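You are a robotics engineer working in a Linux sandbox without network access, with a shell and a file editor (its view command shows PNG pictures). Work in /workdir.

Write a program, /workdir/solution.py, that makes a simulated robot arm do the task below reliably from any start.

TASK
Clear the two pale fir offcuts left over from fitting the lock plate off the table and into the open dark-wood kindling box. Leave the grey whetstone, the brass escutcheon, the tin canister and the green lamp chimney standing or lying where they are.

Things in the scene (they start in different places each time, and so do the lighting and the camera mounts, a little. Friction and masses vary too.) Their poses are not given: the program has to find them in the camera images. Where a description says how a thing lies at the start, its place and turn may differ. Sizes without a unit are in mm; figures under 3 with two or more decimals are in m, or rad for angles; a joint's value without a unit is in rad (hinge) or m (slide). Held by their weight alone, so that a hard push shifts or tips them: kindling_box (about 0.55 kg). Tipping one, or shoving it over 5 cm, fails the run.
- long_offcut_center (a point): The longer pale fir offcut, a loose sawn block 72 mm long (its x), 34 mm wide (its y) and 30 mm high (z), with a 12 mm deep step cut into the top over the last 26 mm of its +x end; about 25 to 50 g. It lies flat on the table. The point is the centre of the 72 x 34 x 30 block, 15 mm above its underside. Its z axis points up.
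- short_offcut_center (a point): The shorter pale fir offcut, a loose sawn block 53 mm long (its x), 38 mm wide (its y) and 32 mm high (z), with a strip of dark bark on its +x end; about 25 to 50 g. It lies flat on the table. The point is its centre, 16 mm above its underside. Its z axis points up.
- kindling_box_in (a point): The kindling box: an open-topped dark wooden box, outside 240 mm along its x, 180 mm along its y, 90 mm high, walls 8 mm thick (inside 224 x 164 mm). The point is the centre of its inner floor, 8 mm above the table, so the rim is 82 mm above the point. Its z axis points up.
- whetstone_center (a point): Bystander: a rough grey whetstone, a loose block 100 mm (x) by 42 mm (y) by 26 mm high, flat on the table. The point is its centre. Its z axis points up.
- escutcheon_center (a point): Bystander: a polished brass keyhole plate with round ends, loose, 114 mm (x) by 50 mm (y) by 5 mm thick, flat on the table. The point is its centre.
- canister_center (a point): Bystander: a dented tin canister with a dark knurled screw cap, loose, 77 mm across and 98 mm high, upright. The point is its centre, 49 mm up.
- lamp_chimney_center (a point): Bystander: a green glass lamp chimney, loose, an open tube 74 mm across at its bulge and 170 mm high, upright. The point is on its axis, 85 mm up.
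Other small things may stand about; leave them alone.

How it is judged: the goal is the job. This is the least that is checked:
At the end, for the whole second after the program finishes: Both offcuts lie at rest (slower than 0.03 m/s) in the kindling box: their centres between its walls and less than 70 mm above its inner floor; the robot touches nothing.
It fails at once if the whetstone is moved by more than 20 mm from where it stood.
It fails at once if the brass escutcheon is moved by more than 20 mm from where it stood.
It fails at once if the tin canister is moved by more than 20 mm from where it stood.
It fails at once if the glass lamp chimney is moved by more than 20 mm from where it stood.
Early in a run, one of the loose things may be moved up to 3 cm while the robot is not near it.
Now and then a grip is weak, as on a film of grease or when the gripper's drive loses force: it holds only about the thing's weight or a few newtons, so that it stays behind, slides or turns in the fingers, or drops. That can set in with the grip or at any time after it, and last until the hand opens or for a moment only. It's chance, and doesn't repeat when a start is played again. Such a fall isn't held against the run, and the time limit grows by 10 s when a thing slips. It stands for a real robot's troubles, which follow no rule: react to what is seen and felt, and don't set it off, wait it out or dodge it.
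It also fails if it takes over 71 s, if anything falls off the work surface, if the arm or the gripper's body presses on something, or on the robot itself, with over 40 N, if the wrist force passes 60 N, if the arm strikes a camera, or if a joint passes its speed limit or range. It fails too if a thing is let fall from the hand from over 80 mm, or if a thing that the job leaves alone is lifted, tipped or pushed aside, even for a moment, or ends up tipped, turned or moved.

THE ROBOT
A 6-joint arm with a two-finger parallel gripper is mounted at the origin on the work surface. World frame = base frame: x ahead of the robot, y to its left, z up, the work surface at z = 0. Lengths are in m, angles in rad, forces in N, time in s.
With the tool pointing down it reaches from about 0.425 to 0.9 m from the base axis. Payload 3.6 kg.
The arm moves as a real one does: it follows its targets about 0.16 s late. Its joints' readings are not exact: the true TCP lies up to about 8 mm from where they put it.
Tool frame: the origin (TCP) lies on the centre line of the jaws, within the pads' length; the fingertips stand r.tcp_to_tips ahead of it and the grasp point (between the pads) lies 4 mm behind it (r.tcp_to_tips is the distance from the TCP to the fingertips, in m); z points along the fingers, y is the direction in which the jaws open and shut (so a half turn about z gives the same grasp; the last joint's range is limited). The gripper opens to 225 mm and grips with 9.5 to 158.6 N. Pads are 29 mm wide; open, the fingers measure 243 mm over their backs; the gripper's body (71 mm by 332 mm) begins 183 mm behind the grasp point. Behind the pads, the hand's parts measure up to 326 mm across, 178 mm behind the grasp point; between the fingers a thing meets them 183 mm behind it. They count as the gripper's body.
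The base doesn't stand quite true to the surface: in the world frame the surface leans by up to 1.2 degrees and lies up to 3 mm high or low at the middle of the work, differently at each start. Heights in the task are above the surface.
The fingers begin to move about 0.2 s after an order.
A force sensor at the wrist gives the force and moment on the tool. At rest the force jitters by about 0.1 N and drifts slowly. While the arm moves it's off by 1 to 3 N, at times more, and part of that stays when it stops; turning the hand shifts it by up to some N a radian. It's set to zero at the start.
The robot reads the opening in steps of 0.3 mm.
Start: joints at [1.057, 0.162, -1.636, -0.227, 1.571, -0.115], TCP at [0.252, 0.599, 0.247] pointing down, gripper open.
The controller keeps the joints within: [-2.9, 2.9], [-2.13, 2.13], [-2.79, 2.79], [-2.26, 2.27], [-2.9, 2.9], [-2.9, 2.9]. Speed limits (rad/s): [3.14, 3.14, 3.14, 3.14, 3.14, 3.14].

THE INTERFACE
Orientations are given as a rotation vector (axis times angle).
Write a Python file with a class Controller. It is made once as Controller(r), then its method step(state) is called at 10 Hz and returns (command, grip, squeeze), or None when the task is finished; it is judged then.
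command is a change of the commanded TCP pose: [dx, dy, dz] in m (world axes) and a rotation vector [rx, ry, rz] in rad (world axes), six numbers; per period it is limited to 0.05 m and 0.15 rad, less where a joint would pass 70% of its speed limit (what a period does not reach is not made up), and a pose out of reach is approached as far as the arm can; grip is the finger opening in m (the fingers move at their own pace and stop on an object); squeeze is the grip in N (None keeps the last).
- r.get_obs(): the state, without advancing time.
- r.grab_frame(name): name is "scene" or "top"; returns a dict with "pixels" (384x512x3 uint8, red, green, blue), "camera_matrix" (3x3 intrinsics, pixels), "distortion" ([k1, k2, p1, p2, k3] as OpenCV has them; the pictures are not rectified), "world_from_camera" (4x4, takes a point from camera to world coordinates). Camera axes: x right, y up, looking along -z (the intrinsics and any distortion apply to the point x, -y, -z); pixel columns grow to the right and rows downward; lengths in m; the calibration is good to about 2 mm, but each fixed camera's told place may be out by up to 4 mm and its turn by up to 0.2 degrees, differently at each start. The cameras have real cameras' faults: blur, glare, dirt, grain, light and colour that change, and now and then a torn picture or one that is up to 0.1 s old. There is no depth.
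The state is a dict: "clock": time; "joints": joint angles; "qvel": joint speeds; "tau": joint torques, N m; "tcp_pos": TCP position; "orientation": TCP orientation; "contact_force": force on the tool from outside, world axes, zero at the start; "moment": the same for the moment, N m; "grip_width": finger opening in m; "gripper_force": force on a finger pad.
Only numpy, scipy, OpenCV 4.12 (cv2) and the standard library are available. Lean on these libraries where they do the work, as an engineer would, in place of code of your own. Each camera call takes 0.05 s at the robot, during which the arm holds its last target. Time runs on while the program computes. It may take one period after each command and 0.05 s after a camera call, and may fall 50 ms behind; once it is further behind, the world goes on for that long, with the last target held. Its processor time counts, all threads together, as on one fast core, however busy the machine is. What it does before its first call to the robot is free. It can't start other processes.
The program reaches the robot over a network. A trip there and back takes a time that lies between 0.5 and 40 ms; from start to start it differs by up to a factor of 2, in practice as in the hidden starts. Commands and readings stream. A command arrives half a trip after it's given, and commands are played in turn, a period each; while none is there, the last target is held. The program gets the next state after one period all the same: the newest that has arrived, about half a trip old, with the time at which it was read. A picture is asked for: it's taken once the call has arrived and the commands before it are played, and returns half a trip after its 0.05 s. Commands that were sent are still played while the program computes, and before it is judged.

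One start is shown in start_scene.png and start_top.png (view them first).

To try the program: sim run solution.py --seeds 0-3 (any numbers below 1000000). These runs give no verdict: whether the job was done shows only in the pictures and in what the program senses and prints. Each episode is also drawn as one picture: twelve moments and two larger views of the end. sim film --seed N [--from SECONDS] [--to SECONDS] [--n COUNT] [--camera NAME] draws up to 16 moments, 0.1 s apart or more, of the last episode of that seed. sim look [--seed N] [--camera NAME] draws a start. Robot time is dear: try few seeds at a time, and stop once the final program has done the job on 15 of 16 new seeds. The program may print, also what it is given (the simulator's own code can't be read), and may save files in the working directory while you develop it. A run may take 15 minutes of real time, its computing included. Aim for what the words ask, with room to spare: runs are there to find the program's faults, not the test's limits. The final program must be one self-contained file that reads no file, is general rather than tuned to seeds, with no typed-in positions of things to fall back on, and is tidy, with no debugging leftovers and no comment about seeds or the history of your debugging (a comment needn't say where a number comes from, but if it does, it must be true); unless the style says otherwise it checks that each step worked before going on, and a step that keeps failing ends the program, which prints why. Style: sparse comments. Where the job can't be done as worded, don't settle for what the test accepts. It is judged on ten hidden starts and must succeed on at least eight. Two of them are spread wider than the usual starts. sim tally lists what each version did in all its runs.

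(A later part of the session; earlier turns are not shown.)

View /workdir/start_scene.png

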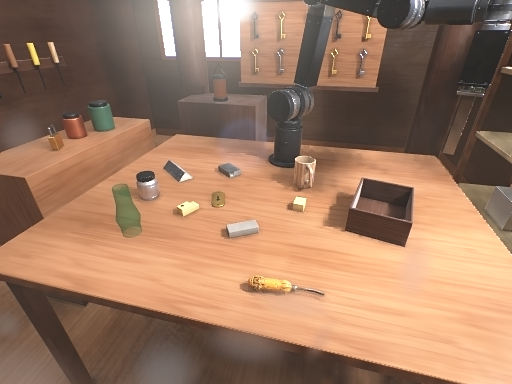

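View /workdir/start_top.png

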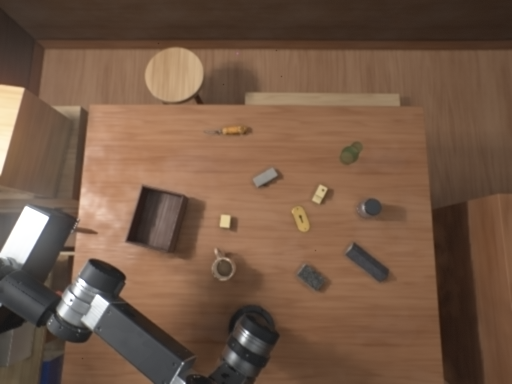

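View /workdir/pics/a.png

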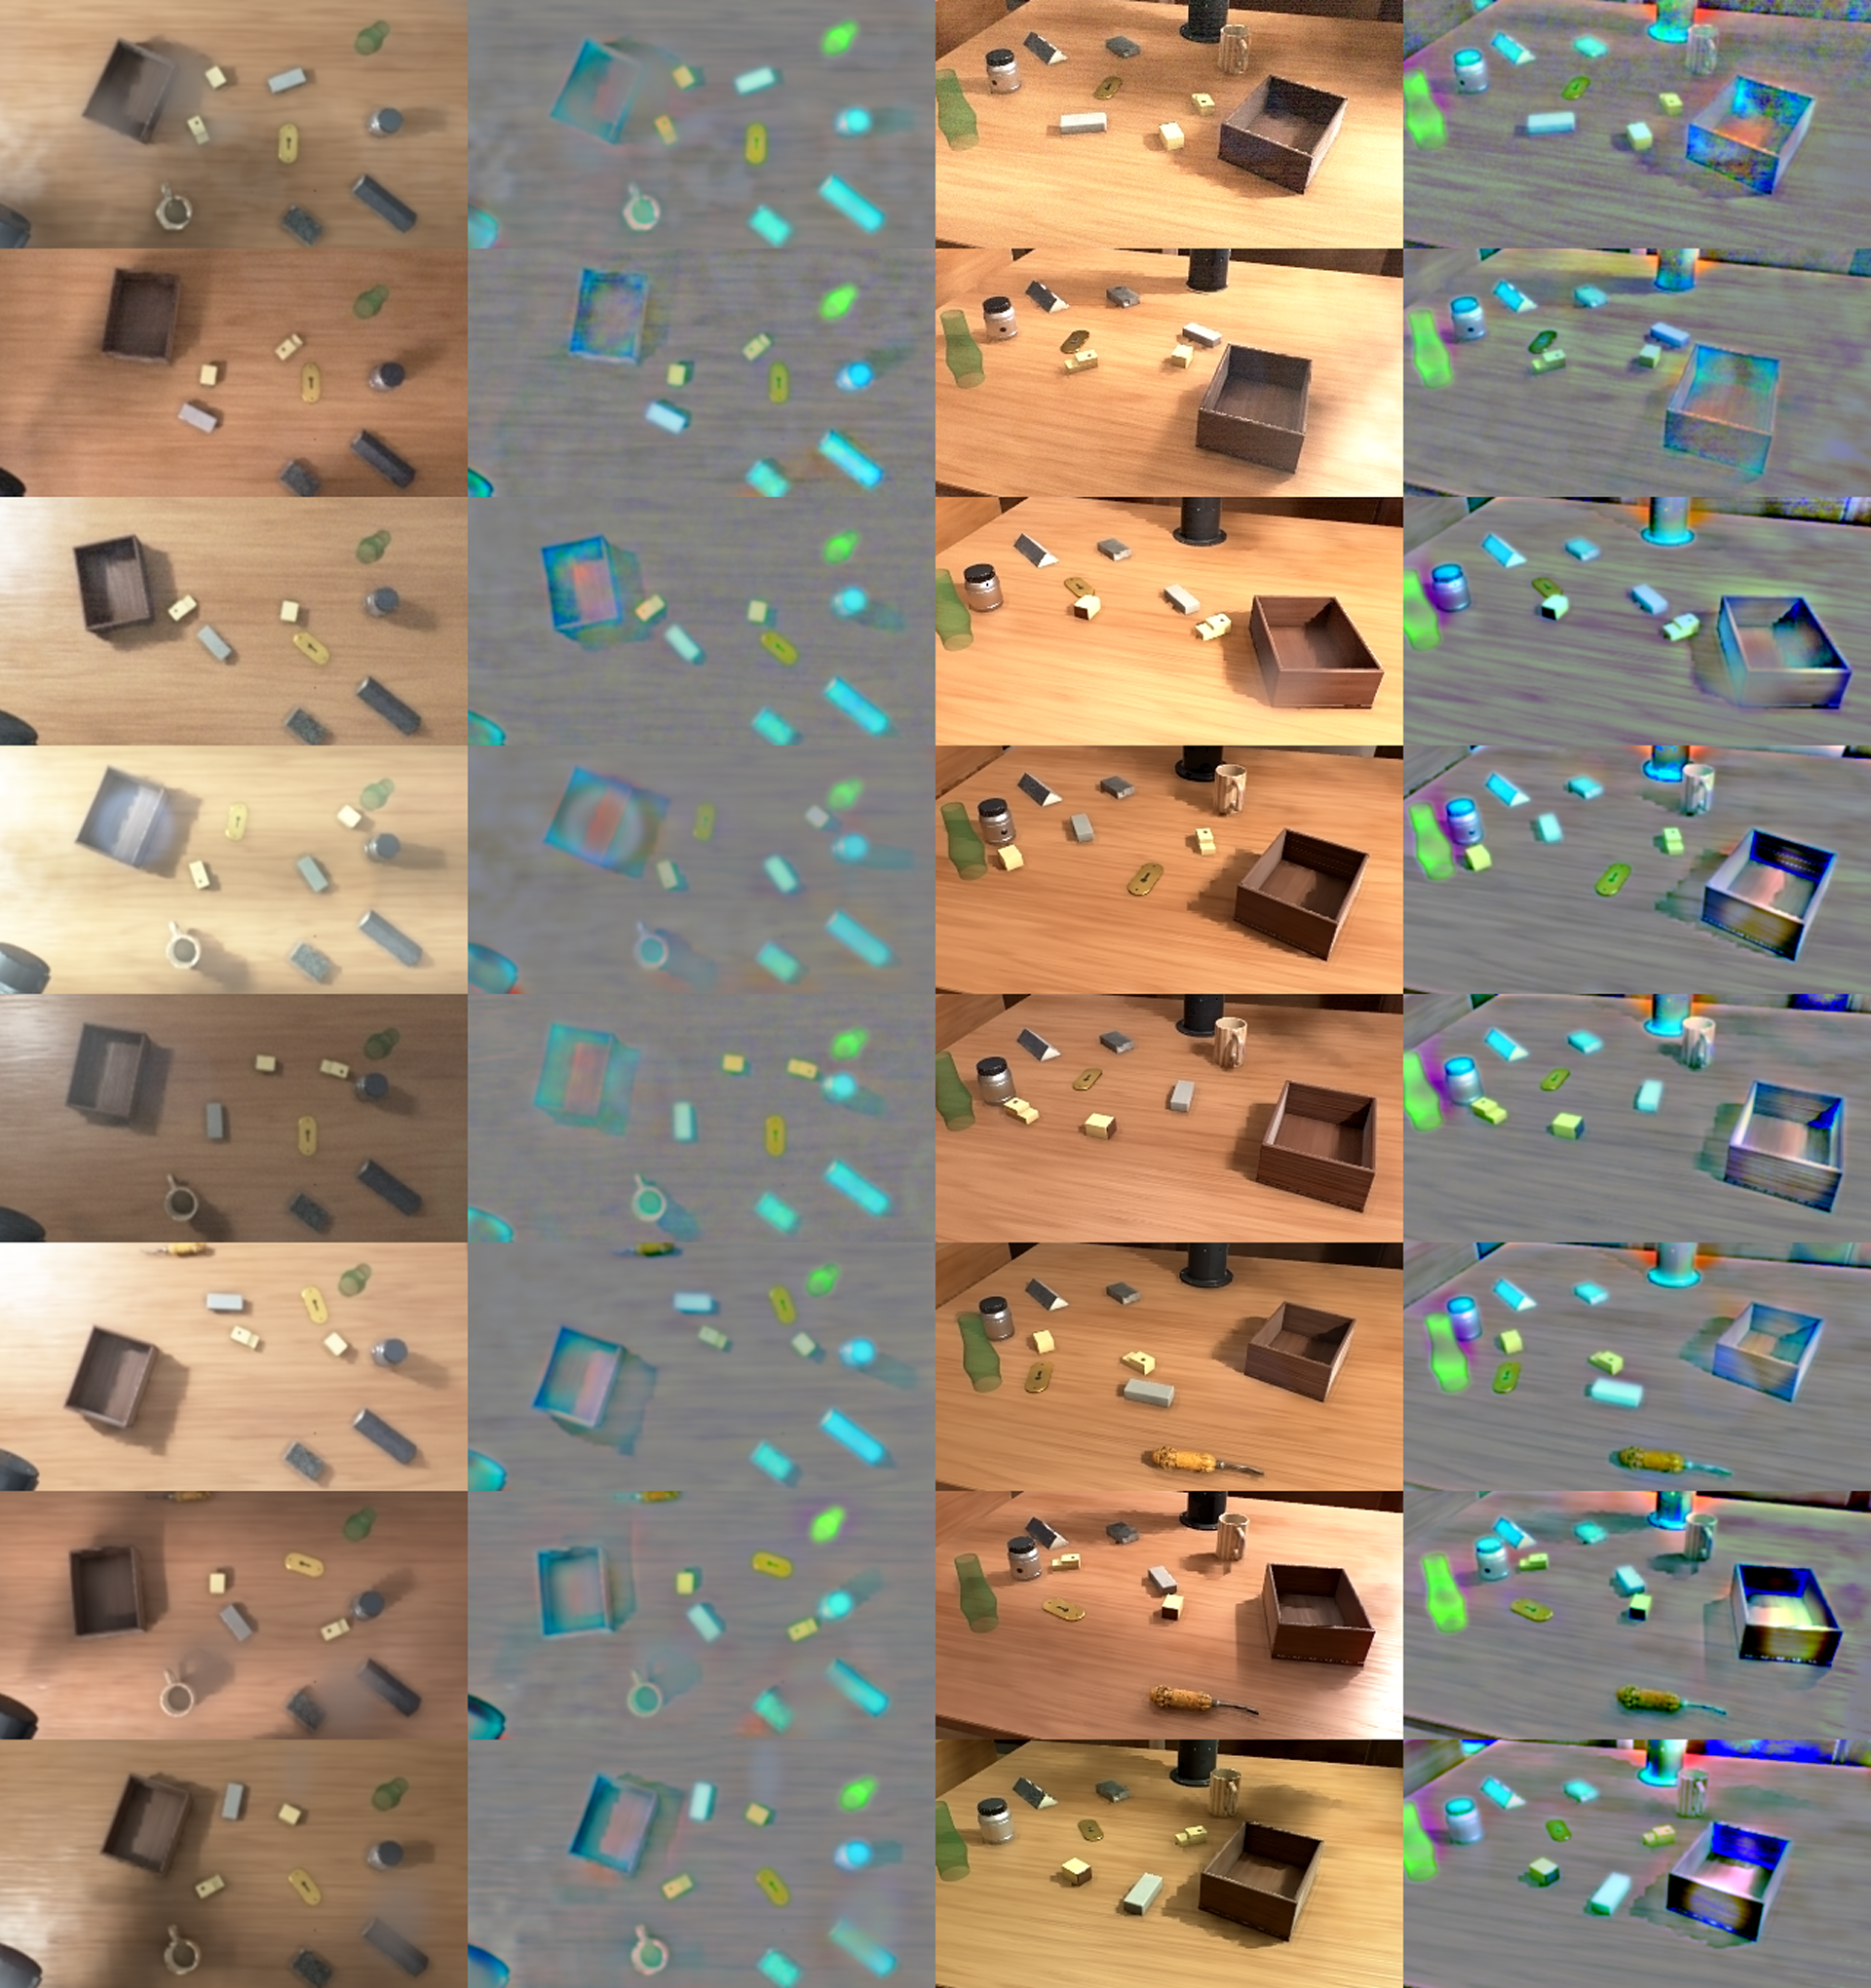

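```bash
cd /workdir; cat > vis.py <<'E'
from dataclasses import dataclass

import cv2
import numpy as np
from scipy import ndimage, optimize
from scipy.spatial.transform import Rotation

cv2.setNumThreads(1)

BOX_HALF = np.array([0.120, 0.090])
BOX_HEIGHT, BOX_WALL = 0.090, 0.008

# Plan-view grid: rows run along x, columns along y.
CELL = 0.003
GRID_ORIGIN = np.array([0.10, -0.81])
GRID_SHAPE = (320, 540)
GRID = GRID_ORIGIN + CELL * np.moveaxis(np.indices(GRID_SHAPE), 0, -1)
GRID_RADIUS = np.linalg.norm(GRID, axis=-1)


def rot2(angle):
    c, s = np.cos(angle), np.sin(angle)
    return np.array([[c, -s], [s, c]])


def wrap(angle, period):
    return (angle + period / 2) % period - period / 2


def lookup(plan, xy):
    index = np.moveaxis((xy - GRID_ORIGIN) / CELL, -1, 0)
    return ndimage.map_coordinates(plan, index, order=1, mode="nearest")


def rect_distance(xy, pose, half):
    """Signed distance of points from a rectangle at pose (x, y, yaw)."""
    d = np.abs((xy - pose[:2]) @ rot2(pose[2])) - half
    return np.linalg.norm(np.maximum(d, 0), axis=-1) + np.minimum(d.max(-1), 0)


class View:
    """Several frames of one camera merged into one picture."""

    def __init__(self, frames):
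        stack = np.array([f["pixels"] for f in frames])
        # Leaving out each pixel's extremes rejects a torn frame.
        total = stack.sum(0, dtype=np.float32) - stack.max(0) - stack.min(0)
        image = total / (len(frames) - 2)
        self.matrix = np.array(frames[0]["camera_matrix"], float)
        self.distortion = np.array(frames[0]["distortion"], float)
        pose = np.array(frames[0]["world_from_camera"], float)
        self.eye = pose[:3, 3]
        self.rotation = np.diag([1.0, -1.0, -1.0]) @ pose[:3, :3].T
        ground = cv2.medianBlur(image.round().astype(np.uint8), 41).astype(np.float32)
        self.log = np.log(cv2.GaussianBlur(image, (0, 0), 0.6) + 8)
        red, green, blue = cv2.split(self.log - np.log(cv2.GaussianBlur(ground, (0, 0), 3) + 8))
        # Against the surroundings: how much lighter, less red and more blue.
        self.contrast = cv2.merge([green, green - red, blue - green])

    def project(self, points):
        rays = (np.reshape(points, (-1, 3)) - self.eye) @ self.rotation.T
        zero = np.zeros(3)
        return cv2.projectPoints(rays, zero, zero, self.matrix, self.distortion)[0][:, 0]

    def plan(self, image, z):
        """The image as it falls on the plan-view grid at height z."""
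        corner = np.r_[GRID_ORIGIN, z] - self.eye
        to_ray = self.rotation @ np.column_stack([[0, CELL, 0], [CELL, 0, 0], corner])
        maps = cv2.initUndistortRectifyMap(self.matrix, self.distortion, np.linalg.inv(to_ray),
                                           np.eye(3), GRID_SHAPE[::-1], cv2.CV_32FC1)
        return cv2.remap(image, *maps, cv2.INTER_LINEAR, borderMode=cv2.BORDER_REPLICATE)


class BoxOutline:
    """Scores box poses by the dark-to-light step across the box's silhouette."""

    def __init__(self, view):
        self.eye = view.eye[:2]
        red = np.ascontiguousarray(view.log[..., 0])
        self.foot, self.rim = view.plan(red, 0.0), view.plan(red, BOX_HEIGHT)

    def score(self, centres, yaw, gap):
        total = 0.0
        for normal in np.array([[1, 0], [0, 1], [-1, 0], [0, -1]]):
            side = (normal + np.outer(np.linspace(-0.9, 0.9, 8), normal[::-1])) * BOX_HALF
            points = centres[:, None] + side @ rot2(yaw).T
            out = rot2(yaw) @ normal
            plan = self.foot if (self.eye - points.mean((0, 1))) @ out > 0 else self.rim
            step = lookup(plan, points + gap * out) - lookup(plan, points - gap * out)
            total = total + np.tanh(step / 0.25).mean(1) / 4
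        return total


def fit_box(views, centre, reach, yaws):
    outlines = [BoxOutline(v) for v in views]
    for step, gap in ((0.008, 0.009), (0.002, 0.005)):
        span = np.arange(-reach, reach + 1e-6, step)
        centres = centre + np.stack(np.meshgrid(span, span), -1).reshape(-1, 2)
        scores = np.array([np.mean([o.score(centres, a, gap) for o in outlines], 0) for a in yaws])
        i, j = np.unravel_index(scores.argmax(), scores.shape)
        centre, yaw = centres[j], yaws[i]
        reach, yaws = 0.008, yaw + np.linspace(-0.08, 0.08, 9)
    return np.r_[centre, yaw], scores.max()


def find_box(top, scene):
    darkness = 0.0
    for view in (top, scene):
        red = view.plan(np.ascontiguousarray(view.log[..., 0]), BOX_HEIGHT / 2)
        darkness = darkness + cv2.blur(red, (121, 121)) - cv2.blur(red, (55, 55))
    darkness[(GRID_RADIUS < 0.38) | (GRID_RADIUS > 0.95)] = 0
    best = (None, -1.0)
    for _ in range(3):
        centre = GRID[np.unravel_index(darkness.argmax(), GRID_SHAPE)]
        darkness[np.linalg.norm(GRID - centre, axis=-1) < 0.12] = 0
        fit = fit_box((top, scene), centre, 0.056, np.arange(0, np.pi, np.pi / 24))
        best = max(best, fit, key=lambda f: f[1])
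        if best[1] > 0.6:
            break
    return best


CORNERS = np.array([[x, y, z] for x in (0, 1) for y in (0, 1) for z in (0, 1)])
FACES = np.array([[1, 5, 7, 3], [0, 1, 3, 2], [4, 6, 7, 5], [0, 4, 5, 1], [2, 3, 7, 6]])
NORMALS = np.array([[0, 0, 1], [-1, 0, 0], [1, 0, 0], [0, -1, 0], [0, 1, 0]])


class Shape:
    """A block lying on one face, made of cuboids (x from, x to, height) of one width."""

    def __init__(self, name, size, parts=None):
        self.name, self.size = name, np.array(size)
        length, width, height = size
        self.parts = [np.array([x0, -width / 2, 0]) + CORNERS * [x1 - x0, width, h]
                      for x0, x1, h in parts or [(-length / 2, length / 2, height)]]
        self.period = 2 * np.pi if parts else np.pi


FLAT = [Shape("long", (0.072, 0.034, 0.030), [(-0.036, 0.010, 0.030), (0.010, 0.036, 0.018)]),
        Shape("short", (0.053, 0.038, 0.032))]
TUMBLED = [Shape("long", (0.072, 0.030, 0.034)), Shape("long", (0.034, 0.030, 0.072)),
           Shape("short", (0.053, 0.032, 0.038)), Shape("short", (0.038, 0.032, 0.053))]
RIVALS = [Shape("escutcheon", (0.104, 0.048, 0.005)), Shape("whetstone", (0.100, 0.042, 0.026))]


@dataclass
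class Fit:
    shape: Shape
    pose: np.ndarray
    gain: float
    quality: float
    colour: np.ndarray


class Patch:
    """A piece of a picture in which block shapes are fitted, each face with its own colour."""

    WEIGHT = np.array([1.0, 3.0, 1.5])

    def __init__(self, view, xy, floor=0.0, radius=0.075):
        self.view, self.floor = view, floor
        centre = np.r_[xy, floor + 0.015]
        size = int(radius * view.matrix[0, 0] / ((centre - view.eye) @ view.rotation[2])) + 1
        u, v = np.mgrid[-size:size + 1, -size:size + 1]
        pixels = np.stack([u, v], -1)[np.hypot(u, v) <= size] + view.project(centre)[0].round()
        limit = np.array(view.contrast.shape[1::-1]) - 1
        self.pixels = np.clip(pixels, 0, limit).astype(np.float32)
        column, row = self.pixels.astype(int).T
        self.raw = view.contrast[row, column]
        self.data = np.tanh(self.raw * self.WEIGHT / 0.6)
        self.data[:, 0] = np.maximum(self.data[:, 0], -0.15)
        self.data -= np.median(self.data, 0)

    def render(self, shape, pose):
        turn = np.eye(3)
        turn[:2, :2] = rot2(pose[2])
        parts = [p @ turn.T + [pose[0], pose[1], self.floor] for p in shape.parts]
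        parts.sort(key=lambda p: ((p.mean(0) - self.view.eye)[:2] ** 2).sum())
        layers = np.zeros((len(FACES), len(self.pixels)), np.float32)
        for part in parts:
            facing = ((self.view.eye - part[FACES[:, 0]]) * (NORMALS @ turn.T)).sum(1) > 0
            quads = self.view.project(part)[FACES[facing]]
            edges = quads[:, [1, 2, 3, 0]] - quads
            inward = edges[..., ::-1] * [1, -1] / (np.linalg.norm(edges, axis=-1, keepdims=True) + 1e-9)
            depth = inward @ self.pixels.T - (inward * quads).sum(-1, keepdims=True)
            ramp = np.clip(depth / 2.2 + 0.5, 0, 1)
            cover = np.maximum(ramp[:, :2] + ramp[:, 2:] - 1, 0).prod(1)
            layers[facing] += np.minimum(cover, np.maximum(1 - layers.sum(0), 0))
        return layers

    def residual(self, pose, shape):
        layers = self.render(shape, pose)
        colours = np.linalg.solve(layers @ layers.T + np.eye(len(layers)), layers @ self.data)
        return (self.data - layers.T @ colours).ravel()

    def fit(self, shape, starts):
        start = min(starts, key=lambda p: (self.residual(p, shape) ** 2).sum())
        scale = np.array([0.01, 0.01, 0.3])
        result = optimize.least_squares(lambda q: self.residual(start + (q - 1) * scale, shape), np.ones(3),
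                                        method="lm", diff_step=0.02, ftol=1e-3, xtol=5e-3, max_nfev=12)
        pose = start + (result.x - 1) * scale
        layers = self.render(shape, pose)
        near = np.linalg.norm(self.pixels[:, None] - self.pixels[layers.sum(0) > 0.5][None, ::3],
                              axis=-1).min(1, initial=99) < 4
        energy = (self.data ** 2).sum(1)
        left = (result.fun.reshape(-1, 3) ** 2).sum(1)
        upper = layers[0] ** 4
        return Fit(shape, pose, energy.sum() - left.sum(), 1 - (left[near].sum() + 1e-6) / (energy[near].sum() + 1e-6),
                   upper @ self.raw / (upper.sum() + 1e-6))


def pale_spots(top, count=7):
    light, unred, _ = cv2.split(top.plan(top.contrast, 0.03))
    pale = cv2.GaussianBlur(np.clip(np.minimum(light, 4 * unred), 0, 0.5), (0, 0), 4)
    peaks = (pale == cv2.dilate(pale, np.ones((17, 17)))) & (pale > 0.025)
    peaks &= (GRID_RADIUS > 0.3) & (GRID_RADIUS < 0.97)
    return GRID[peaks][np.argsort(-pale[peaks])[:count]]
E
cat > t1.py <<'E'
import pickle,time,sys
from vis import *
np.set_printoptions(precision=3,suppress=True,linewidth=200)
for s in range(24):
    fr,_=pickle.load(open(f'data/s{s}.pkl','rb'))
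    t=time.process_time();top,scene=View(fr['top']),View(fr['scene']);t1=time.process_time()
    box=find_box(top,scene);t2=time.process_time()
    print(s,box, fit_box([top],box[0][:2],.016,[box[0][2]]),fit_box([scene],box[0][:2],.016,[box[0][2]]))
    for xy in pale_spots(top):
        p=Patch(top,xy)
        fs=[p.fit(sh,[np.r_[xy,a] for a in np.arange(0,sh.period,np.pi/6)]) for sh in FLAT+RIVALS]
        f=max(fs[:2],key=lambda f:f.gain)
        g=Patch(scene,f.pose[:2],radius=.06).fit(f.shape,[f.pose,f.pose+[0,0,np.pi]])
        print('   ',f.shape.name[:4],f.pose,np.array([x.gain for x in fs]).round(0),'q %.2f'%f.quality,f.colour,'|',g.pose-f.pose,'%.2f'%g.quality,g.colour)
    print('   t %.2f %.2f %.2f'%(t1-t,t2-t1,time.process_time()-t2))
E
OMP_NUM_THREADS=1 OPENBLAS_NUM_THREADS=1 python3 t1.py
```

```text
0 (array([ 0.377, -0.836,  0.02 ]), np.float32(0.34595847)) (array([ 0.377, -0.838,  0.04 ]), np.float32(0.4195137)) (array([ 0.379, -0.834, -0.02 ]), np.float32(0.29119092))
    shor [0.616 0.01  0.584] [73. 85. 45. 48.] q 0.92 [ 0.477  0.145 -0.001] | [-0.009 -0.003 -0.009] 0.85 [0.392 0.297 0.293]
    shor [0.21  0.676 0.938] [110. 112. 109. 112.] q 0.76 [0.393 0.112 0.053] | [ 0.001  0.031 -1.023] 0.67 [-0.051 -0.034 -0.007]
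    long [0.466 0.057 0.469] [67. 59. 51. 57.] q 0.88 [ 0.385  0.107 -0.029] | [-0.01  -0.004  3.138] 0.89 [0.538 0.288 0.081]
    long [ 0.421 -0.197  3.066] [102.  89. 137. 135.] q 0.74 [ 0.252  0.114 -0.153] | [0.019 0.002 0.019] 0.73 [-0.301  0.073 -0.199]
    long [ 0.611 -0.188  1.908] [189. 155. 251. 253.] q 0.74 [0.295 0.265 0.221] | [-0.009 -0.005  2.927] 0.74 [0.299 0.256 0.245]
    long [ 0.497 -0.47   2.232] [151. 151. 193. 180.] q 0.68 [-0.153  0.257  0.248] | [-0.049 -0.026  3.921] 0.58 [0.116 0.204 0.235]
    shor [0.497 0.713 0.017] [2. 3. 2. 3.] q 0.42 [0.121 0.05  0.026] | [-0.049 -0.001 -0.01 ] 0.61 [0.06  0.045 0.028]
   t 0.08 0.31 1.37
1 (array([0.572, 0.416, 0.353]), np.float32(0.57786125)) (array([0.558, 0.418, 0.373]), np.float32(0.670909)) (array([0.576, 0.416, 0.353]), np.float32(0.8923696))
    shor [0.444 0.075 1.179] [103. 122.  71.  77.] q 0.91 [ 0.502  0.174 -0.022] | [ 0.004 -0.004  0.003] 0.94 [0.554 0.327 0.058]
    long [ 0.447 -0.259  0.03 ] [145. 124. 118. 124.] q 0.91 [ 0.449  0.182 -0.026] | [ 0.005 -0.005  3.226] 0.94 [0.523 0.299 0.028]
    long [0.561 0.806 3.145] [ 88.  59. 117. 117.] q 0.69 [0.435 0.059 0.006] | [0. 0. 0.] 0.00 [0. 0. 0.]
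    long [0.122 0.649 1.037] [67. 64. 55. 62.] q 0.59 [0.457 0.08  0.076] | [-0.01   0.019  4.419] 0.43 [-0.03  -0.02  -0.023]
    long [0.963 0.01  1.561] [37. 29. 53. 52.] q 0.75 [ 0.301  0.11  -0.025] | [0.01  0.006 0.136] 0.25 [0.045 0.012 0.007]
    long [0.434 0.831 4.734] [124. 106. 138. 143.] q 0.69 [0.225 0.167 0.23 ] | [0. 0. 0.] 0.00 [0. 0. 0.]
    long [0.579 0.02  2.264] [65. 53. 88. 87.] q 0.70 [ 0.192  0.063 -0.17 ] | [ 0.018 -0.005  0.142] 0.65 [-0.053  0.067 -0.069]
   t 0.06 0.31 1.53
2 (array([0.517, 0.333, 1.349]), np.float32(0.47562307)) (array([0.517, 0.333, 1.329]), np.float32(0.4538144)) (array([0.503, 0.335, 1.349]), np.float32(0.5271299))
    long [ 0.624 -0.218  4.211] [146. 118. 113. 119.] q 0.91 [0.468 0.175 0.051] | [-0.     0.001  3.076] 0.89 [0.29  0.272 0.229]
    shor [0.525 0.    0.149] [ 87. 104.  58.  63.] q 0.92 [0.455 0.163 0.043] | [-0.003 -0.    -0.053] 0.74 [0.23  0.233 0.296]
    shor [0.278 0.798 2.891] [ 97. 107.  86.  90.] q 0.63 [ 0.729  0.068 -0.027] | [-0.016  0.011  0.198] 0.30 [-0.03   0.025  0.045]
    long [0.457 0.723 0.112] [28. 24. 32. 33.] q 0.49 [0.337 0.095 0.107] | [-0.014 -0.005  0.273] 0.36 [0.068 0.05  0.023]
    long [0.499 0.333 2.817] [23. 21. 33. 38.] q 0.51 [0.293 0.07  0.117] | [-0.006  0.012  3.141] 0.36 [0.558 0.165 0.232]
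    long [0.648 0.005 3.514] [218. 187. 299. 293.] q 0.73 [0.291 0.248 0.289] | [-0.013 -0.002  3.139] 0.82 [0.296 0.271 0.373]
    long [ 0.208  0.722 -0.064] [122.  92.  61. 186.] q 0.51 [ 0.496 -0.017  0.007] | [-0.011 -0.004  3.428] 0.20 [ 0.094 -0.003 -0.012]
   t 0.05 0.31 1.29
3 (array([0.56 , 0.252, 0.06 ]), np.float32(0.64656794)) (array([0.556, 0.25 , 0.02 ]), np.float32(0.7593515)) (array([0.57 , 0.256, 0.08 ]), np.float32(0.6572007))
    shor [ 0.508 -0.22   1.331] [77. 93. 51. 53.] q 0.93 [ 0.52   0.131 -0.019] | [0.009 0.006 0.017] 0.85 [0.3   0.283 0.258]
    long [0.506 0.048 0.479] [129. 110. 104. 115.] q 0.88 [ 0.585  0.128 -0.018] | [ 0.003 -0.006  3.263] 0.66 [0.244 0.247 0.24 ]
    long [ 0.636 -0.01   1.549] [158. 124. 217. 218.] q 0.79 [0.3   0.232 0.177] | [0.005 0.    0.199] 0.60 [0.215 0.238 0.313]
    long [ 0.624 -0.268  2.152] [56. 47. 74. 72.] q 0.68 [ 0.124  0.054 -0.204] | [0.021 0.005 3.23 ] 0.57 [-0.097  0.027 -0.134]
    long [0.468 0.711 0.158] [ 7.  6.  9. 10.] q 0.32 [0.202 0.043 0.041] | [-0.018  0.024  2.826] 0.80 [-0.497 -0.143 -0.059]
    long [0.205 0.675 2.618] [35. 34. 27. 48.] q 0.45 [0.188 0.058 0.077] | [ 0.005 -0.002  0.003] 0.27 [-0.088 -0.034 -0.02 ]
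    long [0.417 0.71  0.23 ] [12.  9. 12. 18.] q 0.31 [0.159 0.032 0.032] | [-0.014  0.022  3.073] 0.49 [-0.224 -0.049 -0.044]
   t 0.09 0.46 1.47
4 (array([0.337, 0.845, 0.   ]), np.float32(0.2880609)) (array([0.335, 0.841, 0.02 ]), np.float32(0.3881722)) (array([0.347, 0.847, 0.   ]), np.float32(0.264908))
    shor [ 0.428 -0.198  0.281] [ 97. 118.  69.  70.] q 0.92 [ 0.501  0.168 -0.005] | [-0.021 -0.008 -0.077] 0.91 [0.487 0.362 0.156]
    long [ 0.64  -0.279 -0.   ] [108.  96.  90.  96.] q 0.90 [ 0.412  0.155 -0.016] | [-0.01  -0.007  3.153] 0.90 [0.37  0.331 0.15 ]
    long [ 0.444  0.04  -0.092] [161. 134. 220. 221.] q 0.74 [0.3   0.21  0.209] | [-0.032 -0.001 -0.116] 0.84 [0.34  0.28  0.292]
    long [0.455 0.716 0.006] [42. 33. 47. 51.] q 0.62 [0.33  0.085 0.065] | [ 0.008 -0.006  2.917] 0.39 [0.067 0.039 0.023]
    long [0.488 0.24  2.903] [36. 34. 59. 57.] q 0.61 [0.345 0.053 0.072] | [ 0.011  0.008 -0.442] 0.46 [0.8   0.161 0.047]
    long [0.169 0.671 2.67 ] [44. 41. 49. 57.] q 0.50 [0.22  0.068 0.098] | [-0.06   0.044 -0.452] 0.34 [-0.031 -0.033 -0.01 ]
    long [ 0.547 -0.469  1.522] [169. 165. 192. 190.] q 0.80 [-0.195  0.284  0.233] | [-0.004  0.028  2.469] 0.62 [-0.077 -0.009  0.182]
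   t 0.05 0.31 1.52
5 (array([0.54 , 0.389, 2.94 ]), np.float32(0.6861011)) (array([0.542, 0.395, 2.98 ]), np.float32(0.60998726)) (array([0.538, 0.389, 2.94 ]), np.float32(0.812953))
    shor [ 0.608 -0.284  2.298] [71. 84. 46. 50.] q 0.93 [ 0.472  0.125 -0.011] | [ 0.008 -0.002  3.246] 0.94 [0.423 0.338 0.224]
    long [ 0.58  -0.095 -0.253] [90. 82. 66. 73.] q 0.91 [ 0.428  0.125 -0.013] | [ 0.    -0.002 -0.011] 0.91 [0.332 0.302 0.207]
    long [0.972 0.003 1.563] [28. 24. 39. 39.] q 0.74 [ 0.227  0.069 -0.008] | [0.004 0.005 3.254] 0.43 [-0.058 -0.02  -0.046]
    long [ 0.97  -0.073  4.607] [22. 18. 31. 30.] q 0.73 [ 0.195  0.08  -0.002] | [ 0.002  0.015 -0.069] 0.33 [ 0.006 -0.01  -0.011]
    long [ 0.412 -0.226  4.174] [121. 101. 159. 161.] q 0.75 [0.184 0.184 0.175] | [0.004 0.006 3.313] 0.83 [0.303 0.244 0.258]
    long [0.463 0.039 1.902] [47. 37. 65. 64.] q 0.66 [ 0.091  0.059 -0.178] | [ 0.014 -0.006  3.267] 0.56 [-0.027  0.035 -0.141]
    long [0.467 0.027 5.156] [48. 37. 64. 63.] q 0.68 [ 0.093  0.059 -0.18 ] | [0.011 0.002 0.056] 0.56 [-0.01   0.036 -0.135]
   t 0.06 0.11 1.53
6 (array([0.663, 0.198, 2.96 ]), np.float32(0.5263961)) (array([0.661, 0.194, 3.04 ]), np.float32(0.5523449)) (array([0.647, 0.198, 3.04 ]), np.float32(0.89373344))
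    shor [ 0.491  0.019 -0.139] [ 87. 110.  59.  64.] q 0.91 [0.463 0.191 0.042] | [-0.003 -0.005  0.024] 0.78 [0.215 0.224 0.224]
    long [0.132 0.685 1.073] [113. 103. 114. 121.] q 0.72 [ 0.602  0.09  -0.012] | [-0.057  0.004  3.505] 0.36 [ 0.049  0.02  -0.001]
    long [ 0.576 -0.206  2.268] [107.  93.  74.  84.] q 0.91 [0.352 0.16  0.039] | [ 0.001 -0.005  3.2  ] 0.75 [0.217 0.242 0.112]
    long [0.369 0.039 4.271] [189. 154. 271. 266.] q 0.71 [0.268 0.237 0.266] | [-0.003 -0.001  3.371] 0.62 [0.172 0.193 0.302]
    long [0.378 0.74  2.171] [19. 18. 13. 20.] q 0.40 [0.163 0.052 0.059] | [-0.012 -0.012 -0.479] 0.39 [-0.055 -0.012 -0.028]
    long [ 0.466 -0.27   3.102] [43. 35. 54. 53.] q 0.70 [ 0.079  0.079 -0.136] | [0.014 0.003 0.061] 0.50 [-0.662 -0.038 -0.136]
    shor [0.088 0.738 0.746] [32. 32. 51. 60.] q 0.41 [0.335 0.035 0.005] | [-0.033  0.05  -0.954] 0.77 [-0.199  0.035  0.011]
   t 0.07 0.54 1.84
7 (array([0.478, 0.296, 1.46 ]), np.float32(0.45906863)) (array([0.478, 0.296, 1.46 ]), np.float32(0.46584058)) (array([0.482, 0.296, 1.46 ]), np.float32(0.46666962))
    shor [ 0.523 -0.048 -0.1  ] [ 87. 102.  57.  60.] q 0.92 [ 0.538  0.144 -0.016] | [-0.002  0.001 -0.011] 0.90 [0.793 0.225 0.029]
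    long [ 0.522 -0.195  2.61 ] [122. 106.  95. 104.] q 0.90 [ 0.497  0.148 -0.022] | [-0.001  0.001  0.002] 0.92 [0.63  0.208 0.015]
    long [0.622 0.034 3.129] [160. 137. 211. 209.] q 0.80 [0.291 0.235 0.189] | [-0.011 -0.002  3.12 ] 0.87 [0.436 0.283 0.242]
    long [ 0.657 -0.226  1.313] [ 92.  73. 115. 115.] q 0.71 [ 0.202  0.087 -0.229] | [0.012 0.001 0.148] 0.67 [-0.01   0.091 -0.185]
    long [0.328 0.721 0.164] [36. 33. 26. 32.] q 0.65 [0.48  0.055 0.06 ] | [-0.008 -0.005  0.139] 0.35 [-0.03  -0.066 -0.02 ]
    long [ 0.652 -0.242  4.501] [ 87.  69. 117. 117.] q 0.69 [ 0.197  0.088 -0.229] | [ 0.014  0.011 -0.102] 0.65 [-0.06   0.087 -0.165]
    long [ 0.497 -0.488  1.645] [172. 167. 209. 204.] q 0.71 [-0.204  0.264  0.258] | [ 0.017  0.001 -0.078] 0.42 [-0.307 -0.072  0.069]
   t 0.05 0.30 1.38
8 (array([0.4  , 0.44 , 0.202]), np.float32(0.6933772)) (array([0.402, 0.442, 0.242]), np.float32(0.8480871)) (array([0.42 , 0.442, 0.222]), np.float32(0.83873236))
    shor [ 0.586 -0.348  1.585] [115. 124.  75.  79.] q 0.95 [ 0.547  0.152 -0.01 ] | [ 0.005  0.001 -0.039] 0.84 [0.285 0.269 0.238]
    shor [0.201 0.639 0.994] [ 93.  96.  94. 131.] q 0.75 [0.413 0.122 0.068] | [ 0.039 -0.007 -0.563] 0.07 [ 0.021 -0.    -0.016]
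    long [0.423 0.022 2.053] [93. 76. 68. 76.] q 0.91 [ 0.382  0.136 -0.027] | [0.003 0.001 0.012] 0.85 [0.379 0.301 0.121]
    long [0.591 0.007 2.633] [176. 146. 226. 228.] q 0.78 [0.231 0.218 0.198] | [ 0.002 -0.     3.024] 0.87 [0.28  0.266 0.249]
    long [ 0.477 -0.479  1.564] [157. 150. 186. 178.] q 0.74 [-0.179  0.271  0.233] | [-0.034 -0.014 -0.361] 0.58 [0.263 0.225 0.203]
    long [ 0.6   -0.234  3.501] [ 82.  68. 103. 103.] q 0.72 [ 0.147  0.09  -0.213] | [ 0.026  0.01  -0.089] 0.71 [-0.065  0.062 -0.173]
    long [ 0.612 -0.229  0.367] [ 86.  72. 115. 115.] q 0.74 [ 0.139  0.089 -0.205] | [0.012 0.005 3.057] 0.70 [-0.058  0.061 -0.171]
   t 0.05 0.21 1.36
9 (array([0.566, 0.264, 1.722]), np.float32(0.47576052)) (array([0.566, 0.266, 1.722]), np.float32(0.43578297)) (array([0.574, 0.264, 1.742]), np.float32(0.59799147))
    long [0.535 0.12  2.245] [184. 151. 149. 157.] q 0.93 [0.525 0.168 0.058] | [-0.005 -0.007  3.242] 0.84 [0.239 0.257 0.297]
    shor [ 0.528 -0.186 -0.125] [ 93. 113.  66.  67.] q 0.92 [0.409 0.187 0.077] | [-0.002 -0.002 -0.062] 0.90 [0.309 0.317 0.302]
    long [0.443 0.031 0.727] [147. 122. 208. 206.] q 0.74 [0.197 0.221 0.189] | [-0.017 -0.005  0.115] 0.74 [0.195 0.2   0.291]
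    long [0.263 0.772 0.007] [62. 48. 33. 65.] q 0.50 [ 0.236  0.008 -0.031] | [ 0.012 -0.003  0.112] 0.38 [0.044 0.025 0.01 ]
    long [0.095 0.739 5.604] [21. 16. 27. 29.] q 0.29 [0.206 0.048 0.022] | [-0.035  0.003  3.261] 0.20 [-0.56  -0.155 -0.198]
    long [ 0.424 -0.258  4.019] [60. 50. 81. 80.] q 0.72 [ 0.087  0.084 -0.178] | [ 0.007 -0.001  0.07 ] 0.50 [-0.228 -0.002 -0.188]
    long [ 0.436 -0.244  0.928] [53. 41. 69. 68.] q 0.69 [ 0.08   0.081 -0.182] | [ 0.013  0.002 -0.005] 0.31 [-0.181  0.02  -0.184]
   t 0.06 0.32 1.45
10 (array([0.304, 0.855, 0.02 ]), np.float32(0.43756947)) (array([0.304, 0.849, 0.04 ]), np.float32(0.53612065)) (array([0.282, 0.857, 0.02 ]), np.float32(0.37868005))
    long [ 0.488  0.09  -0.172] [143. 121. 115. 127.] q 0.91 [ 0.493  0.188 -0.002] | [ 0.001 -0.002  3.058] 0.83 [0.377 0.307 0.215]
    shor [ 0.481 -0.359  0.885] [ 97. 116.  66.  67.] q 0.93 [ 0.451  0.198 -0.013] | [ 0.004 -0.002  0.025] 0.88 [0.364 0.309 0.187]
    long [0.171 0.694 5.912] [58. 50. 73. 77.] q 0.52 [0.414 0.076 0.02 ] | [-0.002  0.002 -0.013] 0.21 [-0.005 -0.014  0.005]
    long [ 0.273  0.778 -0.12 ] [55. 35. 60. 60.] q 0.39 [ 0.046 -0.008 -0.065] | [-0.027  0.008  3.265] 0.29 [ 0.014 -0.012 -0.025]
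    long [0.537 0.278 3.173] [13. 12. 19. 18.] q 0.60 [0.274 0.057 0.063] | [0.002 0.015 3.241] 0.46 [0.829 0.152 0.072]
    long [ 0.643 -0.166  1.493] [ 86.  68. 113. 113.] q 0.75 [ 0.174  0.089 -0.221] | [ 0.019 -0.002  3.09 ] 0.59 [-0.044  0.035 -0.14 ]
    long [ 0.64  -0.189  4.672] [ 84.  68. 116. 115.] q 0.71 [ 0.175  0.088 -0.22 ] | [ 0.022  0.014 -0.124] 0.60 [-0.06   0.038 -0.144]
   t 0.05 0.31 1.41
11 (array([0.564, 0.265, 1.198]), np.float32(0.35086352)) (array([0.566, 0.263, 1.178]), np.float32(0.42046347)) (array([0.588, 0.261, 1.278]), np.float32(0.45914522))
    shor [ 0.61  -0.356  0.862] [50. 56. 33. 35.] q 0.94 [0.244 0.115 0.114] | [ 0.005 -0.006 -0.004] 0.85 [0.613 0.332 0.086]
    long [0.446 0.075 0.348] [68. 60. 53. 58.] q 0.90 [0.245 0.115 0.056] | [ 0.009 -0.005  0.02 ] 0.88 [0.438 0.356 0.134]
    shor [0.586 0.059 2.557] [2. 2. 2. 2.] q 0.63 [0.08  0.022 0.007] | [-0.02   0.025 -0.193] 0.17 [0.059 0.018 0.015]
    long [0.648 0.221 4.245] [14. 13. 17. 18.] q 0.46 [0.162 0.019 0.013] | [-0.027 -0.008  3.442] 0.51 [0.23  0.081 0.143]
    long [ 0.451 -0.245  0.614] [136. 110. 180. 179.] q 0.75 [0.07  0.21  0.159] | [ 0.004 -0.003  0.084] 0.90 [0.229 0.315 0.292]
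    long [ 0.302 -0.716 -0.076] [4. 3. 4. 4.] q 0.50 [ 0.126  0.016 -0.006] | [ 0.009 -0.008  3.521] 0.25 [-0.294 -0.088 -0.111]
    long [ 0.591 -0.031  2.859] [15. 13. 20. 19.] q 0.68 [ 0.049  0.054 -0.073] | [ 0.026 -0.002  0.093] 0.78 [-0.242  0.096 -0.21 ]
   t 0.06 0.33 1.35
12 (array([0.539, 0.311, 2.86 ]), np.float32(0.52446514)) (array([0.523, 0.317, 2.9  ]), np.float32(0.4900555)) (array([0.537, 0.311, 2.86 ]), np.float32(0.58352166))
    shor [ 0.498 -0.239  1.531] [114. 135.  79.  83.] q 0.94 [0.493 0.222 0.034] | [-0.002 -0.004 -0.007] 0.94 [0.378 0.316 0.143]
    long [ 0.515  0.129 -0.065] [164. 135. 132. 150.] q 0.90 [0.46  0.207 0.032] | [ 0.003 -0.005  3.095] 0.93 [0.318 0.274 0.127]
    long [0.462 0.828 4.398] [163. 136. 139. 189.] q 0.66 [0.71  0.216 0.227] | [-0.049 -0.027  5.137] 0.50 [-0.041 -0.005 -0.03 ]
    long [ 0.639 -0.246  3.264] [231. 195. 303. 304.] q 0.77 [0.381 0.294 0.22 ] | [-0.005 -0.007  2.915] 0.86 [0.351 0.302 0.262]
    long [0.532 0.277 3.176] [29. 28. 36. 35.] q 0.61 [0.319 0.093 0.073] | [ 0.004 -0.    -0.009] 0.49 [0.081 0.025 0.017]
    long [0.44  0.31  5.191] [29. 27. 29. 32.] q 0.56 [0.291 0.097 0.107] | [0.008 0.001 2.87 ] 0.46 [-0.161  0.004  0.012]
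    shor [0.173 0.668 0.814] [53. 56. 93. 77.] q 0.50 [0.335 0.117 0.18 ] | [-0.018  0.044 -0.507] 0.60 [-0.432 -0.119 -0.035]
   t 0.05 0.30 1.23
13 (array([0.566, 0.292, 1.389]), np.float32(0.39453042)) (array([0.544, 0.298, 1.349]), np.float32(0.45573395)) (array([0.576, 0.288, 1.329]), np.float32(0.4449938))
    shor [ 0.631 -0.121  1.453] [ 85. 101.  54.  58.] q 0.94 [ 0.502  0.149 -0.025] | [-0.007 -0.002  0.   ] 0.90 [0.581 0.353 0.088]
    long [ 0.612 -0.319  1.233] [121. 102.  91. 103.] q 0.93 [ 0.485  0.149 -0.027] | [-0.005 -0.003 -0.003] 0.87 [0.571 0.322 0.048]
    shor [0.134 0.683 0.86 ] [54. 59. 62. 55.] q 0.63 [0.429 0.095 0.139] | [ 0.002  0.    -0.101] 0.04 [ 0.009 -0.008 -0.004]
    long [ 0.433 -0.236  0.019] [57. 46. 81. 81.] q 0.69 [ 0.178  0.065 -0.182] | [-0.002  0.003  3.047] 0.68 [-0.08   0.076 -0.148]
    long [ 0.414 -0.237  3.114] [59. 46. 83. 83.] q 0.70 [ 0.177  0.064 -0.183] | [ 0.014  0.005 -0.042] 0.68 [-0.09   0.076 -0.157]
    long [0.463 0.027 3.163] [112.  93. 150. 150.] q 0.76 [0.171 0.188 0.146] | [-0.003 -0.005  3.01 ] 0.86 [0.295 0.297 0.278]
    long [ 0.246  0.144 -0.096] [34. 27. 43. 38.] q 0.60 [-0.134  0.093  0.05 ] | [-0.018 -0.013  3.478] 0.46 [0.111 0.112 0.144]
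   t 0.05 0.30 1.26
14 (array([0.597, 0.328, 0.262]), np.float32(0.5909269)) (array([0.591, 0.326, 0.282]), np.float32(0.6129406)) (array([0.603, 0.334, 0.302]), np.float32(0.7786439))
    shor [ 0.509 -0.063  2.131] [78. 94. 52. 58.] q 0.90 [ 0.532  0.131 -0.007] | [ 0.001 -0.005  0.166] 0.87 [0.231 0.237 0.328]
    long [0.534 0.048 5.633] [108.  95.  82.  93.] q 0.90 [ 0.497  0.128 -0.021] | [-0.    -0.002 -0.004] 0.88 [0.219 0.231 0.323]
    shor [0.149 0.672 0.82 ] [67. 68. 85. 82.] q 0.61 [0.406 0.112 0.123] | [-0.023  0.023 -0.498] 0.07 [0.097 0.038 0.006]
    long [ 0.425 -0.211  3.012] [165. 134. 220. 219.] q 0.78 [0.3   0.2   0.198] | [-0.001 -0.001  2.91 ] 0.89 [0.301 0.286 0.374]
    long [ 0.644 -0.204 -0.198] [ 79.  68. 114. 111.] q 0.70 [ 0.223  0.069 -0.193] | [0.004 0.006 3.063] 0.61 [-0.088  0.037 -0.156]
    long [ 0.629 -0.198  2.915] [ 79.  65. 110. 108.] q 0.67 [ 0.227  0.068 -0.197] | [ 0.017  0.001 -0.059] 0.63 [-0.093  0.036 -0.156]
    long [0.101 0.723 5.635] [15. 12. 36. 39.] q 0.27 [0.17  0.071 0.04 ] | [-0.012 -0.    -0.453] 0.27 [-0.469 -0.129 -0.3  ]
   t 0.05 0.30 1.39
15 (array([0.404, 0.338, 1.198]), np.float32(0.4546721)) (array([0.398, 0.34 , 1.118]), np.float32(0.5226297)) (array([0.41 , 0.336, 1.238]), np.float32(0.44867668))
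    shor [ 0.617 -0.045  0.386] [ 89. 105.  58.  62.] q 0.92 [ 0.491  0.162 -0.017] | [0.006 0.002 0.022] 0.91 [0.601 0.251 0.034]
    long [ 0.382 -0.38   4.578] [110. 101.  76.  88.] q 0.91 [ 0.42   0.157 -0.011] | [ 0.017  0.012 -0.032] 0.91 [0.526 0.182 0.014]
    shor [0.141 0.716 2.296] [52. 55. 42. 43.] q 0.55 [0.469 0.11  0.056] | [-0.035  0.033 -0.48 ] 0.59 [-0.892 -0.16  -0.108]
    long [0.439 0.835 4.473] [193. 165. 185. 201.] q 0.83 [0.525 0.175 0.214] | [0. 0. 0.] 0.00 [0. 0. 0.]
    long [ 0.615 -0.191  1.515] [ 79.  63. 103. 102.] q 0.71 [ 0.211  0.074 -0.21 ] | [0.016 0.002 3.104] 0.65 [-0.116  0.057 -0.108]
    long [ 0.612 -0.211  4.686] [ 74.  60. 103. 102.] q 0.70 [ 0.202  0.075 -0.207] | [ 0.02   0.017 -0.081] 0.69 [-0.128  0.06  -0.113]
    long [0.449 0.059 1.551] [131. 113. 187. 188.] q 0.78 [0.162 0.226 0.179] | [ 0.001 -0.001 -0.038] 0.78 [0.289 0.282 0.26 ]
   t 0.05 0.30 1.38
16 (array([0.641, 0.263, 2.991]), np.float32(0.53554213)) (array([0.635, 0.263, 3.031]), np.float32(0.83382165)) (array([0.653, 0.265, 2.991]), np.float32(0.7223909))
    shor [ 0.487 -0.246  0.695] [108. 128.  72.  76.] q 0.95 [0.464 0.2   0.022] | [0.003 0.005 0.02 ] 0.93 [ 0.446  0.2   -0.017]
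    long [ 0.605 -0.139  2.134] [163. 139. 129. 144.] q 0.91 [0.44  0.207 0.016] | [0.004 0.005 0.027] 0.95 [ 0.441  0.22  -0.012]
    long [0.452 0.834 4.695] [166. 141. 184. 190.] q 0.74 [0.418 0.164 0.182] | [0. 0. 0.] 0.00 [0. 0. 0.]
    long [ 0.579 -0.254  1.206] [209. 169. 278. 280.] q 0.77 [0.321 0.277 0.232] | [0.002 0.001 0.195] 0.84 [0.327 0.28  0.212]
    long [0.552 0.243 4.655] [ 85.  74. 109. 110.] q 0.74 [0.303 0.075 0.106] | [-0.019 -0.02   3.704] 0.49 [-0.059  0.058  0.044]
    long [0.475 0.014 5.684] [105.  88. 149. 146.] q 0.72 [ 0.228  0.125 -0.202] | [0.013 0.009 3.198] 0.78 [-0.148  0.086 -0.06 ]
    long [0.465 0.021 2.528] [100.  80. 140. 138.] q 0.70 [ 0.229  0.124 -0.202] | [0.022 0.003 0.061] 0.77 [-0.154  0.088 -0.061]
   t 0.05 0.31 1.61
17 (array([0.693, 0.121, 1.48 ]), np.float32(0.3740576)) (array([0.703, 0.115, 1.46 ]), np.float32(0.36670125)) (array([0.687, 0.121, 1.5  ]), np.float32(0.5025339))
    long [0.461 0.033 4.244] [142. 119. 109. 122.] q 0.93 [ 0.523  0.132 -0.033] | [ 0.005 -0.003  0.061] 0.80 [0.477 0.289 0.076]
    shor [ 0.35  -0.292  0.894] [71. 87. 44. 47.] q 0.93 [ 0.483  0.123 -0.035] | [ 0.016  0.001 -0.001] 0.85 [0.421 0.304 0.13 ]
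    long [ 0.639 -0.254  1.747] [139. 114. 176. 178.] q 0.78 [0.27  0.184 0.2  ] | [0.002 0.    0.129] 0.68 [0.299 0.263 0.271]
    long [ 0.648 -0.004  2.146] [61. 52. 78. 78.] q 0.71 [ 0.241  0.039 -0.202] | [ 0.019 -0.004  0.34 ] 0.55 [ 0.112  0.084 -0.14 ]
    long [ 0.25   0.149 -0.37 ] [29. 16. 27. 30.] q 0.52 [0.23  0.058 0.04 ] | [-0.004  0.005  2.809] 0.33 [0.092 0.044 0.027]
    long [ 0.489 -0.482  1.585] [165. 158. 201. 189.] q 0.79 [-0.191  0.235  0.236] | [-0.021 -0.017 -0.308] 0.41 [0.198 0.15  0.242]
    long [0.162 0.682 3.833] [33. 29. 30. 29.] q 0.44 [ 0.344  0.008 -0.   ] | [ 0.005  0.016 -0.454] 0.44 [-0.065 -0.039 -0.025]
   t 0.05 0.33 1.55
18 (array([0.438, 0.286, 2.809]), np.float32(0.5546659)) (array([0.436, 0.288, 2.769]), np.float32(0.6730758)) (array([0.45 , 0.284, 2.829]), np.float32(0.63602716))
    long [0.452 0.834 4.505] [202. 175. 217. 220.] q 0.74 [0.655 0.178 0.22 ] | [ 0.025 -0.028 -0.362] 0.76 [0.126 0.055 0.025]
    shor [ 0.531 -0.333  0.695] [82. 95. 53. 56.] q 0.95 [0.313 0.181 0.094] | [0.003 0.001 0.047] 0.92 [0.566 0.299 0.065]
    shor [0.414 0.246 1.182] [11. 11. 16. 21.] q 0.39 [0.254 0.053 0.088] | [-0.015  0.004 -0.225] 0.26 [0.147 0.041 0.014]
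    long [ 0.555 -0.075  1.072] [64. 55. 43. 49.] q 0.90 [0.201 0.139 0.047] | [ 0.003 -0.001  3.206] 0.85 [0.403 0.26  0.043]
    long [ 0.658 -0.032  4.68 ] [138. 111. 178. 180.] q 0.81 [0.165 0.201 0.203] | [-0.     0.004  3.202] 0.81 [0.28  0.281 0.274]
    long [0.27  0.767 0.037] [ 55.  49. 101.  56.] q 0.40 [ 0.017  0.    -0.049] | [-0.009  0.007  3.261] 0.42 [ 0.001  0.011 -0.048]
    long [ 0.66  -0.277  0.395] [57. 48. 77. 77.] q 0.74 [ 0.07   0.077 -0.186] | [-0.001  0.003  2.966] 0.77 [-0.21   0.074 -0.207]
   t 0.06 0.34 1.56
19 (array([0.549, 0.304, 1.258]), np.float32(0.47945935)) (array([0.545, 0.304, 1.298]), np.float32(0.60669637)) (array([0.547, 0.3  , 1.298]), np.float32(0.42950612))
    long [ 0.431 -0.148  2.487] [126. 106.  97. 107.] q 0.91 [0.428 0.168 0.002] | [-0.002 -0.006  0.005] 0.87 [0.245 0.282 0.224]
    shor [ 0.613 -0.098  1.747] [74. 90. 48. 51.] q 0.93 [0.416 0.165 0.013] | [-0.002 -0.004 -0.032] 0.78 [0.199 0.205 0.242]
    long [0.346 0.719 2.568] [19. 16. 14. 14.] q 0.33 [0.158 0.022 0.035] | [-0.01  -0.011  0.02 ] 0.26 [0.056 0.031 0.011]
    long [ 0.482 -0.441  1.616] [187. 165. 227. 222.] q 0.73 [-0.231  0.286  0.261] | [-0.045 -0.015  2.558] 0.58 [0.251 0.232 0.294]
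    shor [0.568 0.327 2.682] [9. 9. 9. 9.] q 0.68 [0.174 0.034 0.038] | [-0.05   0.021 -0.16 ] 0.69 [0.986 0.283 0.38 ]
    long [0.472 0.311 2.663] [10.  9. 10. 12.] q 0.52 [0.129 0.036 0.048] | [0.013 0.016 2.568] 0.45 [0.739 0.179 0.197]
    shor [ 0.571  0.718 -0.138] [ 3.  4.  5. 25.] q 0.13 [0.133 0.029 0.027] | [-0.028  0.026  0.056] 0.68 [-0.356 -0.083 -0.021]
   t 0.09 0.67 1.58
20 (array([0.448, 0.296, 0.02 ]), np.float32(0.63870215)) (array([0.444, 0.296, 0.02 ]), np.float32(0.76048446)) (array([ 0.46 ,  0.298, -0.04 ]), np.float32(0.7351315))
    shor [0.681 0.007 0.011] [77. 87. 50. 59.] q 0.91 [0.474 0.164 0.021] | [-0.003  0.    -0.062] 0.92 [0.687 0.369 0.065]
    long [ 0.507 -0.115  2.894] [156. 134. 130. 140.] q 0.91 [ 0.504  0.173 -0.038] | [-0.002  0.002 -0.065] 0.90 [0.698 0.353 0.062]
    long [ 0.62  -0.299  3.887] [159. 130. 211. 211.] q 0.75 [0.272 0.225 0.154] | [-0.003  0.009  3.224] 0.87 [0.358 0.34  0.261]
    long [0.451 0.707 0.728] [26. 24. 27. 28.] q 0.60 [0.292 0.055 0.035] | [-0.     0.018  2.506] 0.31 [-0.175  0.019 -0.064]
    long [0.467 0.286 6.306] [15. 11. 19. 20.] q 0.73 [0.245 0.044 0.023] | [-0.021  0.004  3.616] 0.56 [1.13  0.358 0.402]
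    long [0.349 0.725 2.609] [24. 23. 11. 19.] q 0.43 [0.342 0.026 0.009] | [-0.003  0.001  0.076] 0.11 [-0.074  0.022 -0.03 ]
    long [ 0.431 -0.262  1.586] [53. 44. 71. 69.] q 0.68 [ 0.134  0.056 -0.162] | [0.01  0.    3.093] 0.56 [-0.052  0.036 -0.103]
   t 0.06 0.27 1.44
21 (array([0.615, 0.221, 1.349]), np.float32(0.4679397)) (array([0.613, 0.223, 1.309]), np.float32(0.58511376)) (array([0.631, 0.213, 1.349]), np.float32(0.40483335))
    shor [0.598 0.056 2.288] [ 89. 104.  64.  66.] q 0.92 [0.459 0.192 0.008] | [-0.007 -0.008  0.109] 0.85 [ 0.471  0.175 -0.029]
    long [ 0.427 -0.139  2.915] [125. 104.  97. 106.] q 0.92 [ 0.41   0.181 -0.004] | [-0.012 -0.009  0.013] 0.90 [ 0.457  0.166 -0.027]
    shor [ 0.122  0.667 -0.146] [69. 73. 64. 73.] q 0.67 [0.523 0.079 0.028] | [ 0.018  0.    -0.142] 0.24 [-0.049 -0.003 -0.007]
    long [ 0.444 -0.232  2.712] [63. 55. 82. 82.] q 0.70 [ 0.16   0.076 -0.205] | [ 0.008 -0.01   0.169] 0.72 [-0.172  0.041 -0.004]
    long [ 0.669 -0.274  3.539] [153. 125. 197. 198.] q 0.76 [0.183 0.234 0.188] | [-0.003 -0.003  2.933] 0.87 [0.235 0.251 0.197]
    shor [0.334 0.709 1.404] [8. 8. 8. 9.] q 0.54 [0.18  0.055 0.034] | [-0.013 -0.012  0.734] 0.36 [ 0.116 -0.009 -0.006]
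    long [ 0.462 -0.239 -0.322] [62. 49. 90. 89.] q 0.65 [ 0.136  0.076 -0.201] | [-0.005 -0.002 -0.176] 0.69 [-0.244  0.052 -0.009]
   t 0.06 0.40 1.54
22 (array([0.535, 0.311, 0.131]), np.float32(0.7270219)) (array([0.535, 0.307, 0.131]), np.float32(0.5955086)) (array([0.535, 0.313, 0.131]), np.float32(0.88993806))
    shor [ 0.555  0.011 -0.022] [104. 121.  72.  75.] q 0.91 [ 0.5    0.198 -0.011] | [ 0.005  0.002 -0.005] 0.89 [0.441 0.349 0.113]
    long [ 0.424 -0.318  1.997] [107.  95.  71.  83.] q 0.92 [ 0.397  0.15  -0.042] | [0.003 0.001 3.069] 0.81 [0.448 0.3   0.059]
    long [ 0.613 -0.229  1.297] [110.  88. 148. 148.] q 0.71 [ 0.26   0.096 -0.217] | [0.017 0.003 3.104] 0.61 [-0.019  0.061 -0.142]
    long [ 0.608 -0.245  4.443] [110.  89. 153. 153.] q 0.71 [ 0.258  0.095 -0.219] | [ 0.022  0.017 -0.044] 0.62 [-0.028  0.062 -0.15 ]
    long [ 0.45  -0.038  0.662] [130. 109. 174. 172.] q 0.76 [0.16  0.19  0.169] | [-0.02  -0.004  0.102] 0.87 [0.26  0.253 0.244]
    long [0.246 0.555 4.237] [ 7.  6.  7. 50.] q 0.24 [0.148 0.039 0.016] | [ 0.017 -0.02   3.741] 0.49 [0.029 0.029 0.025]
    shor [0.268 0.775 1.432] [ 42.  61.  85. 112.] q 0.46 [ 0.021  0.031 -0.062] | [-0.036 -0.004  0.905] 0.28 [ 0.077  0.021 -0.02 ]
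   t 0.05 0.42 1.41
23 (array([0.551, 0.192, 1.218]), np.float32(0.4349667)) (array([0.563, 0.19 , 1.278]), np.float32(0.48251048)) (array([0.559, 0.184, 1.298]), np.float32(0.5119397))
    shor [ 0.636 -0.176  1.079] [74. 98. 46. 48.] q 0.92 [ 0.483  0.142 -0.008] | [-0.006  0.001  0.019] 0.85 [0.443 0.231 0.165]
    long [0.428 0.048 2.078] [108.  93.  76.  86.] q 0.89 [ 0.458  0.136 -0.005] | [-0.001 -0.002  3.102] 0.84 [0.597 0.185 0.104]
    long [ 0.669 -0.014  2.895] [179. 151. 233. 234.] q 0.75 [0.287 0.239 0.225] | [-0.011 -0.001  3.027] 0.89 [0.364 0.285 0.311]
    long [0.191 0.664 2.476] [48. 46. 42. 50.] q 0.55 [0.337 0.049 0.014] | [-0.007 -0.014 -0.626] 0.50 [0.048 0.019 0.033]
    long [ 0.425 -0.226  3.78 ] [59. 48. 80. 80.] q 0.69 [ 0.11   0.065 -0.199] | [0.017 0.008 0.125] 0.79 [-0.32   0.081 -0.2  ]
    shor [0.306 0.628 1.582] [4. 5. 5. 5.] q 0.67 [0.164 0.042 0.02 ] | [-0.007 -0.003  0.218] 0.52 [-0.069 -0.012 -0.   ]
    long [0.257 0.522 3.267] [6. 6. 6. 6.] q 0.47 [0.136 0.049 0.035] | [ 0.015  0.006 -0.057] 0.54 [-0.037 -0.016 -0.015]
   t 0.05 0.32 1.30
```

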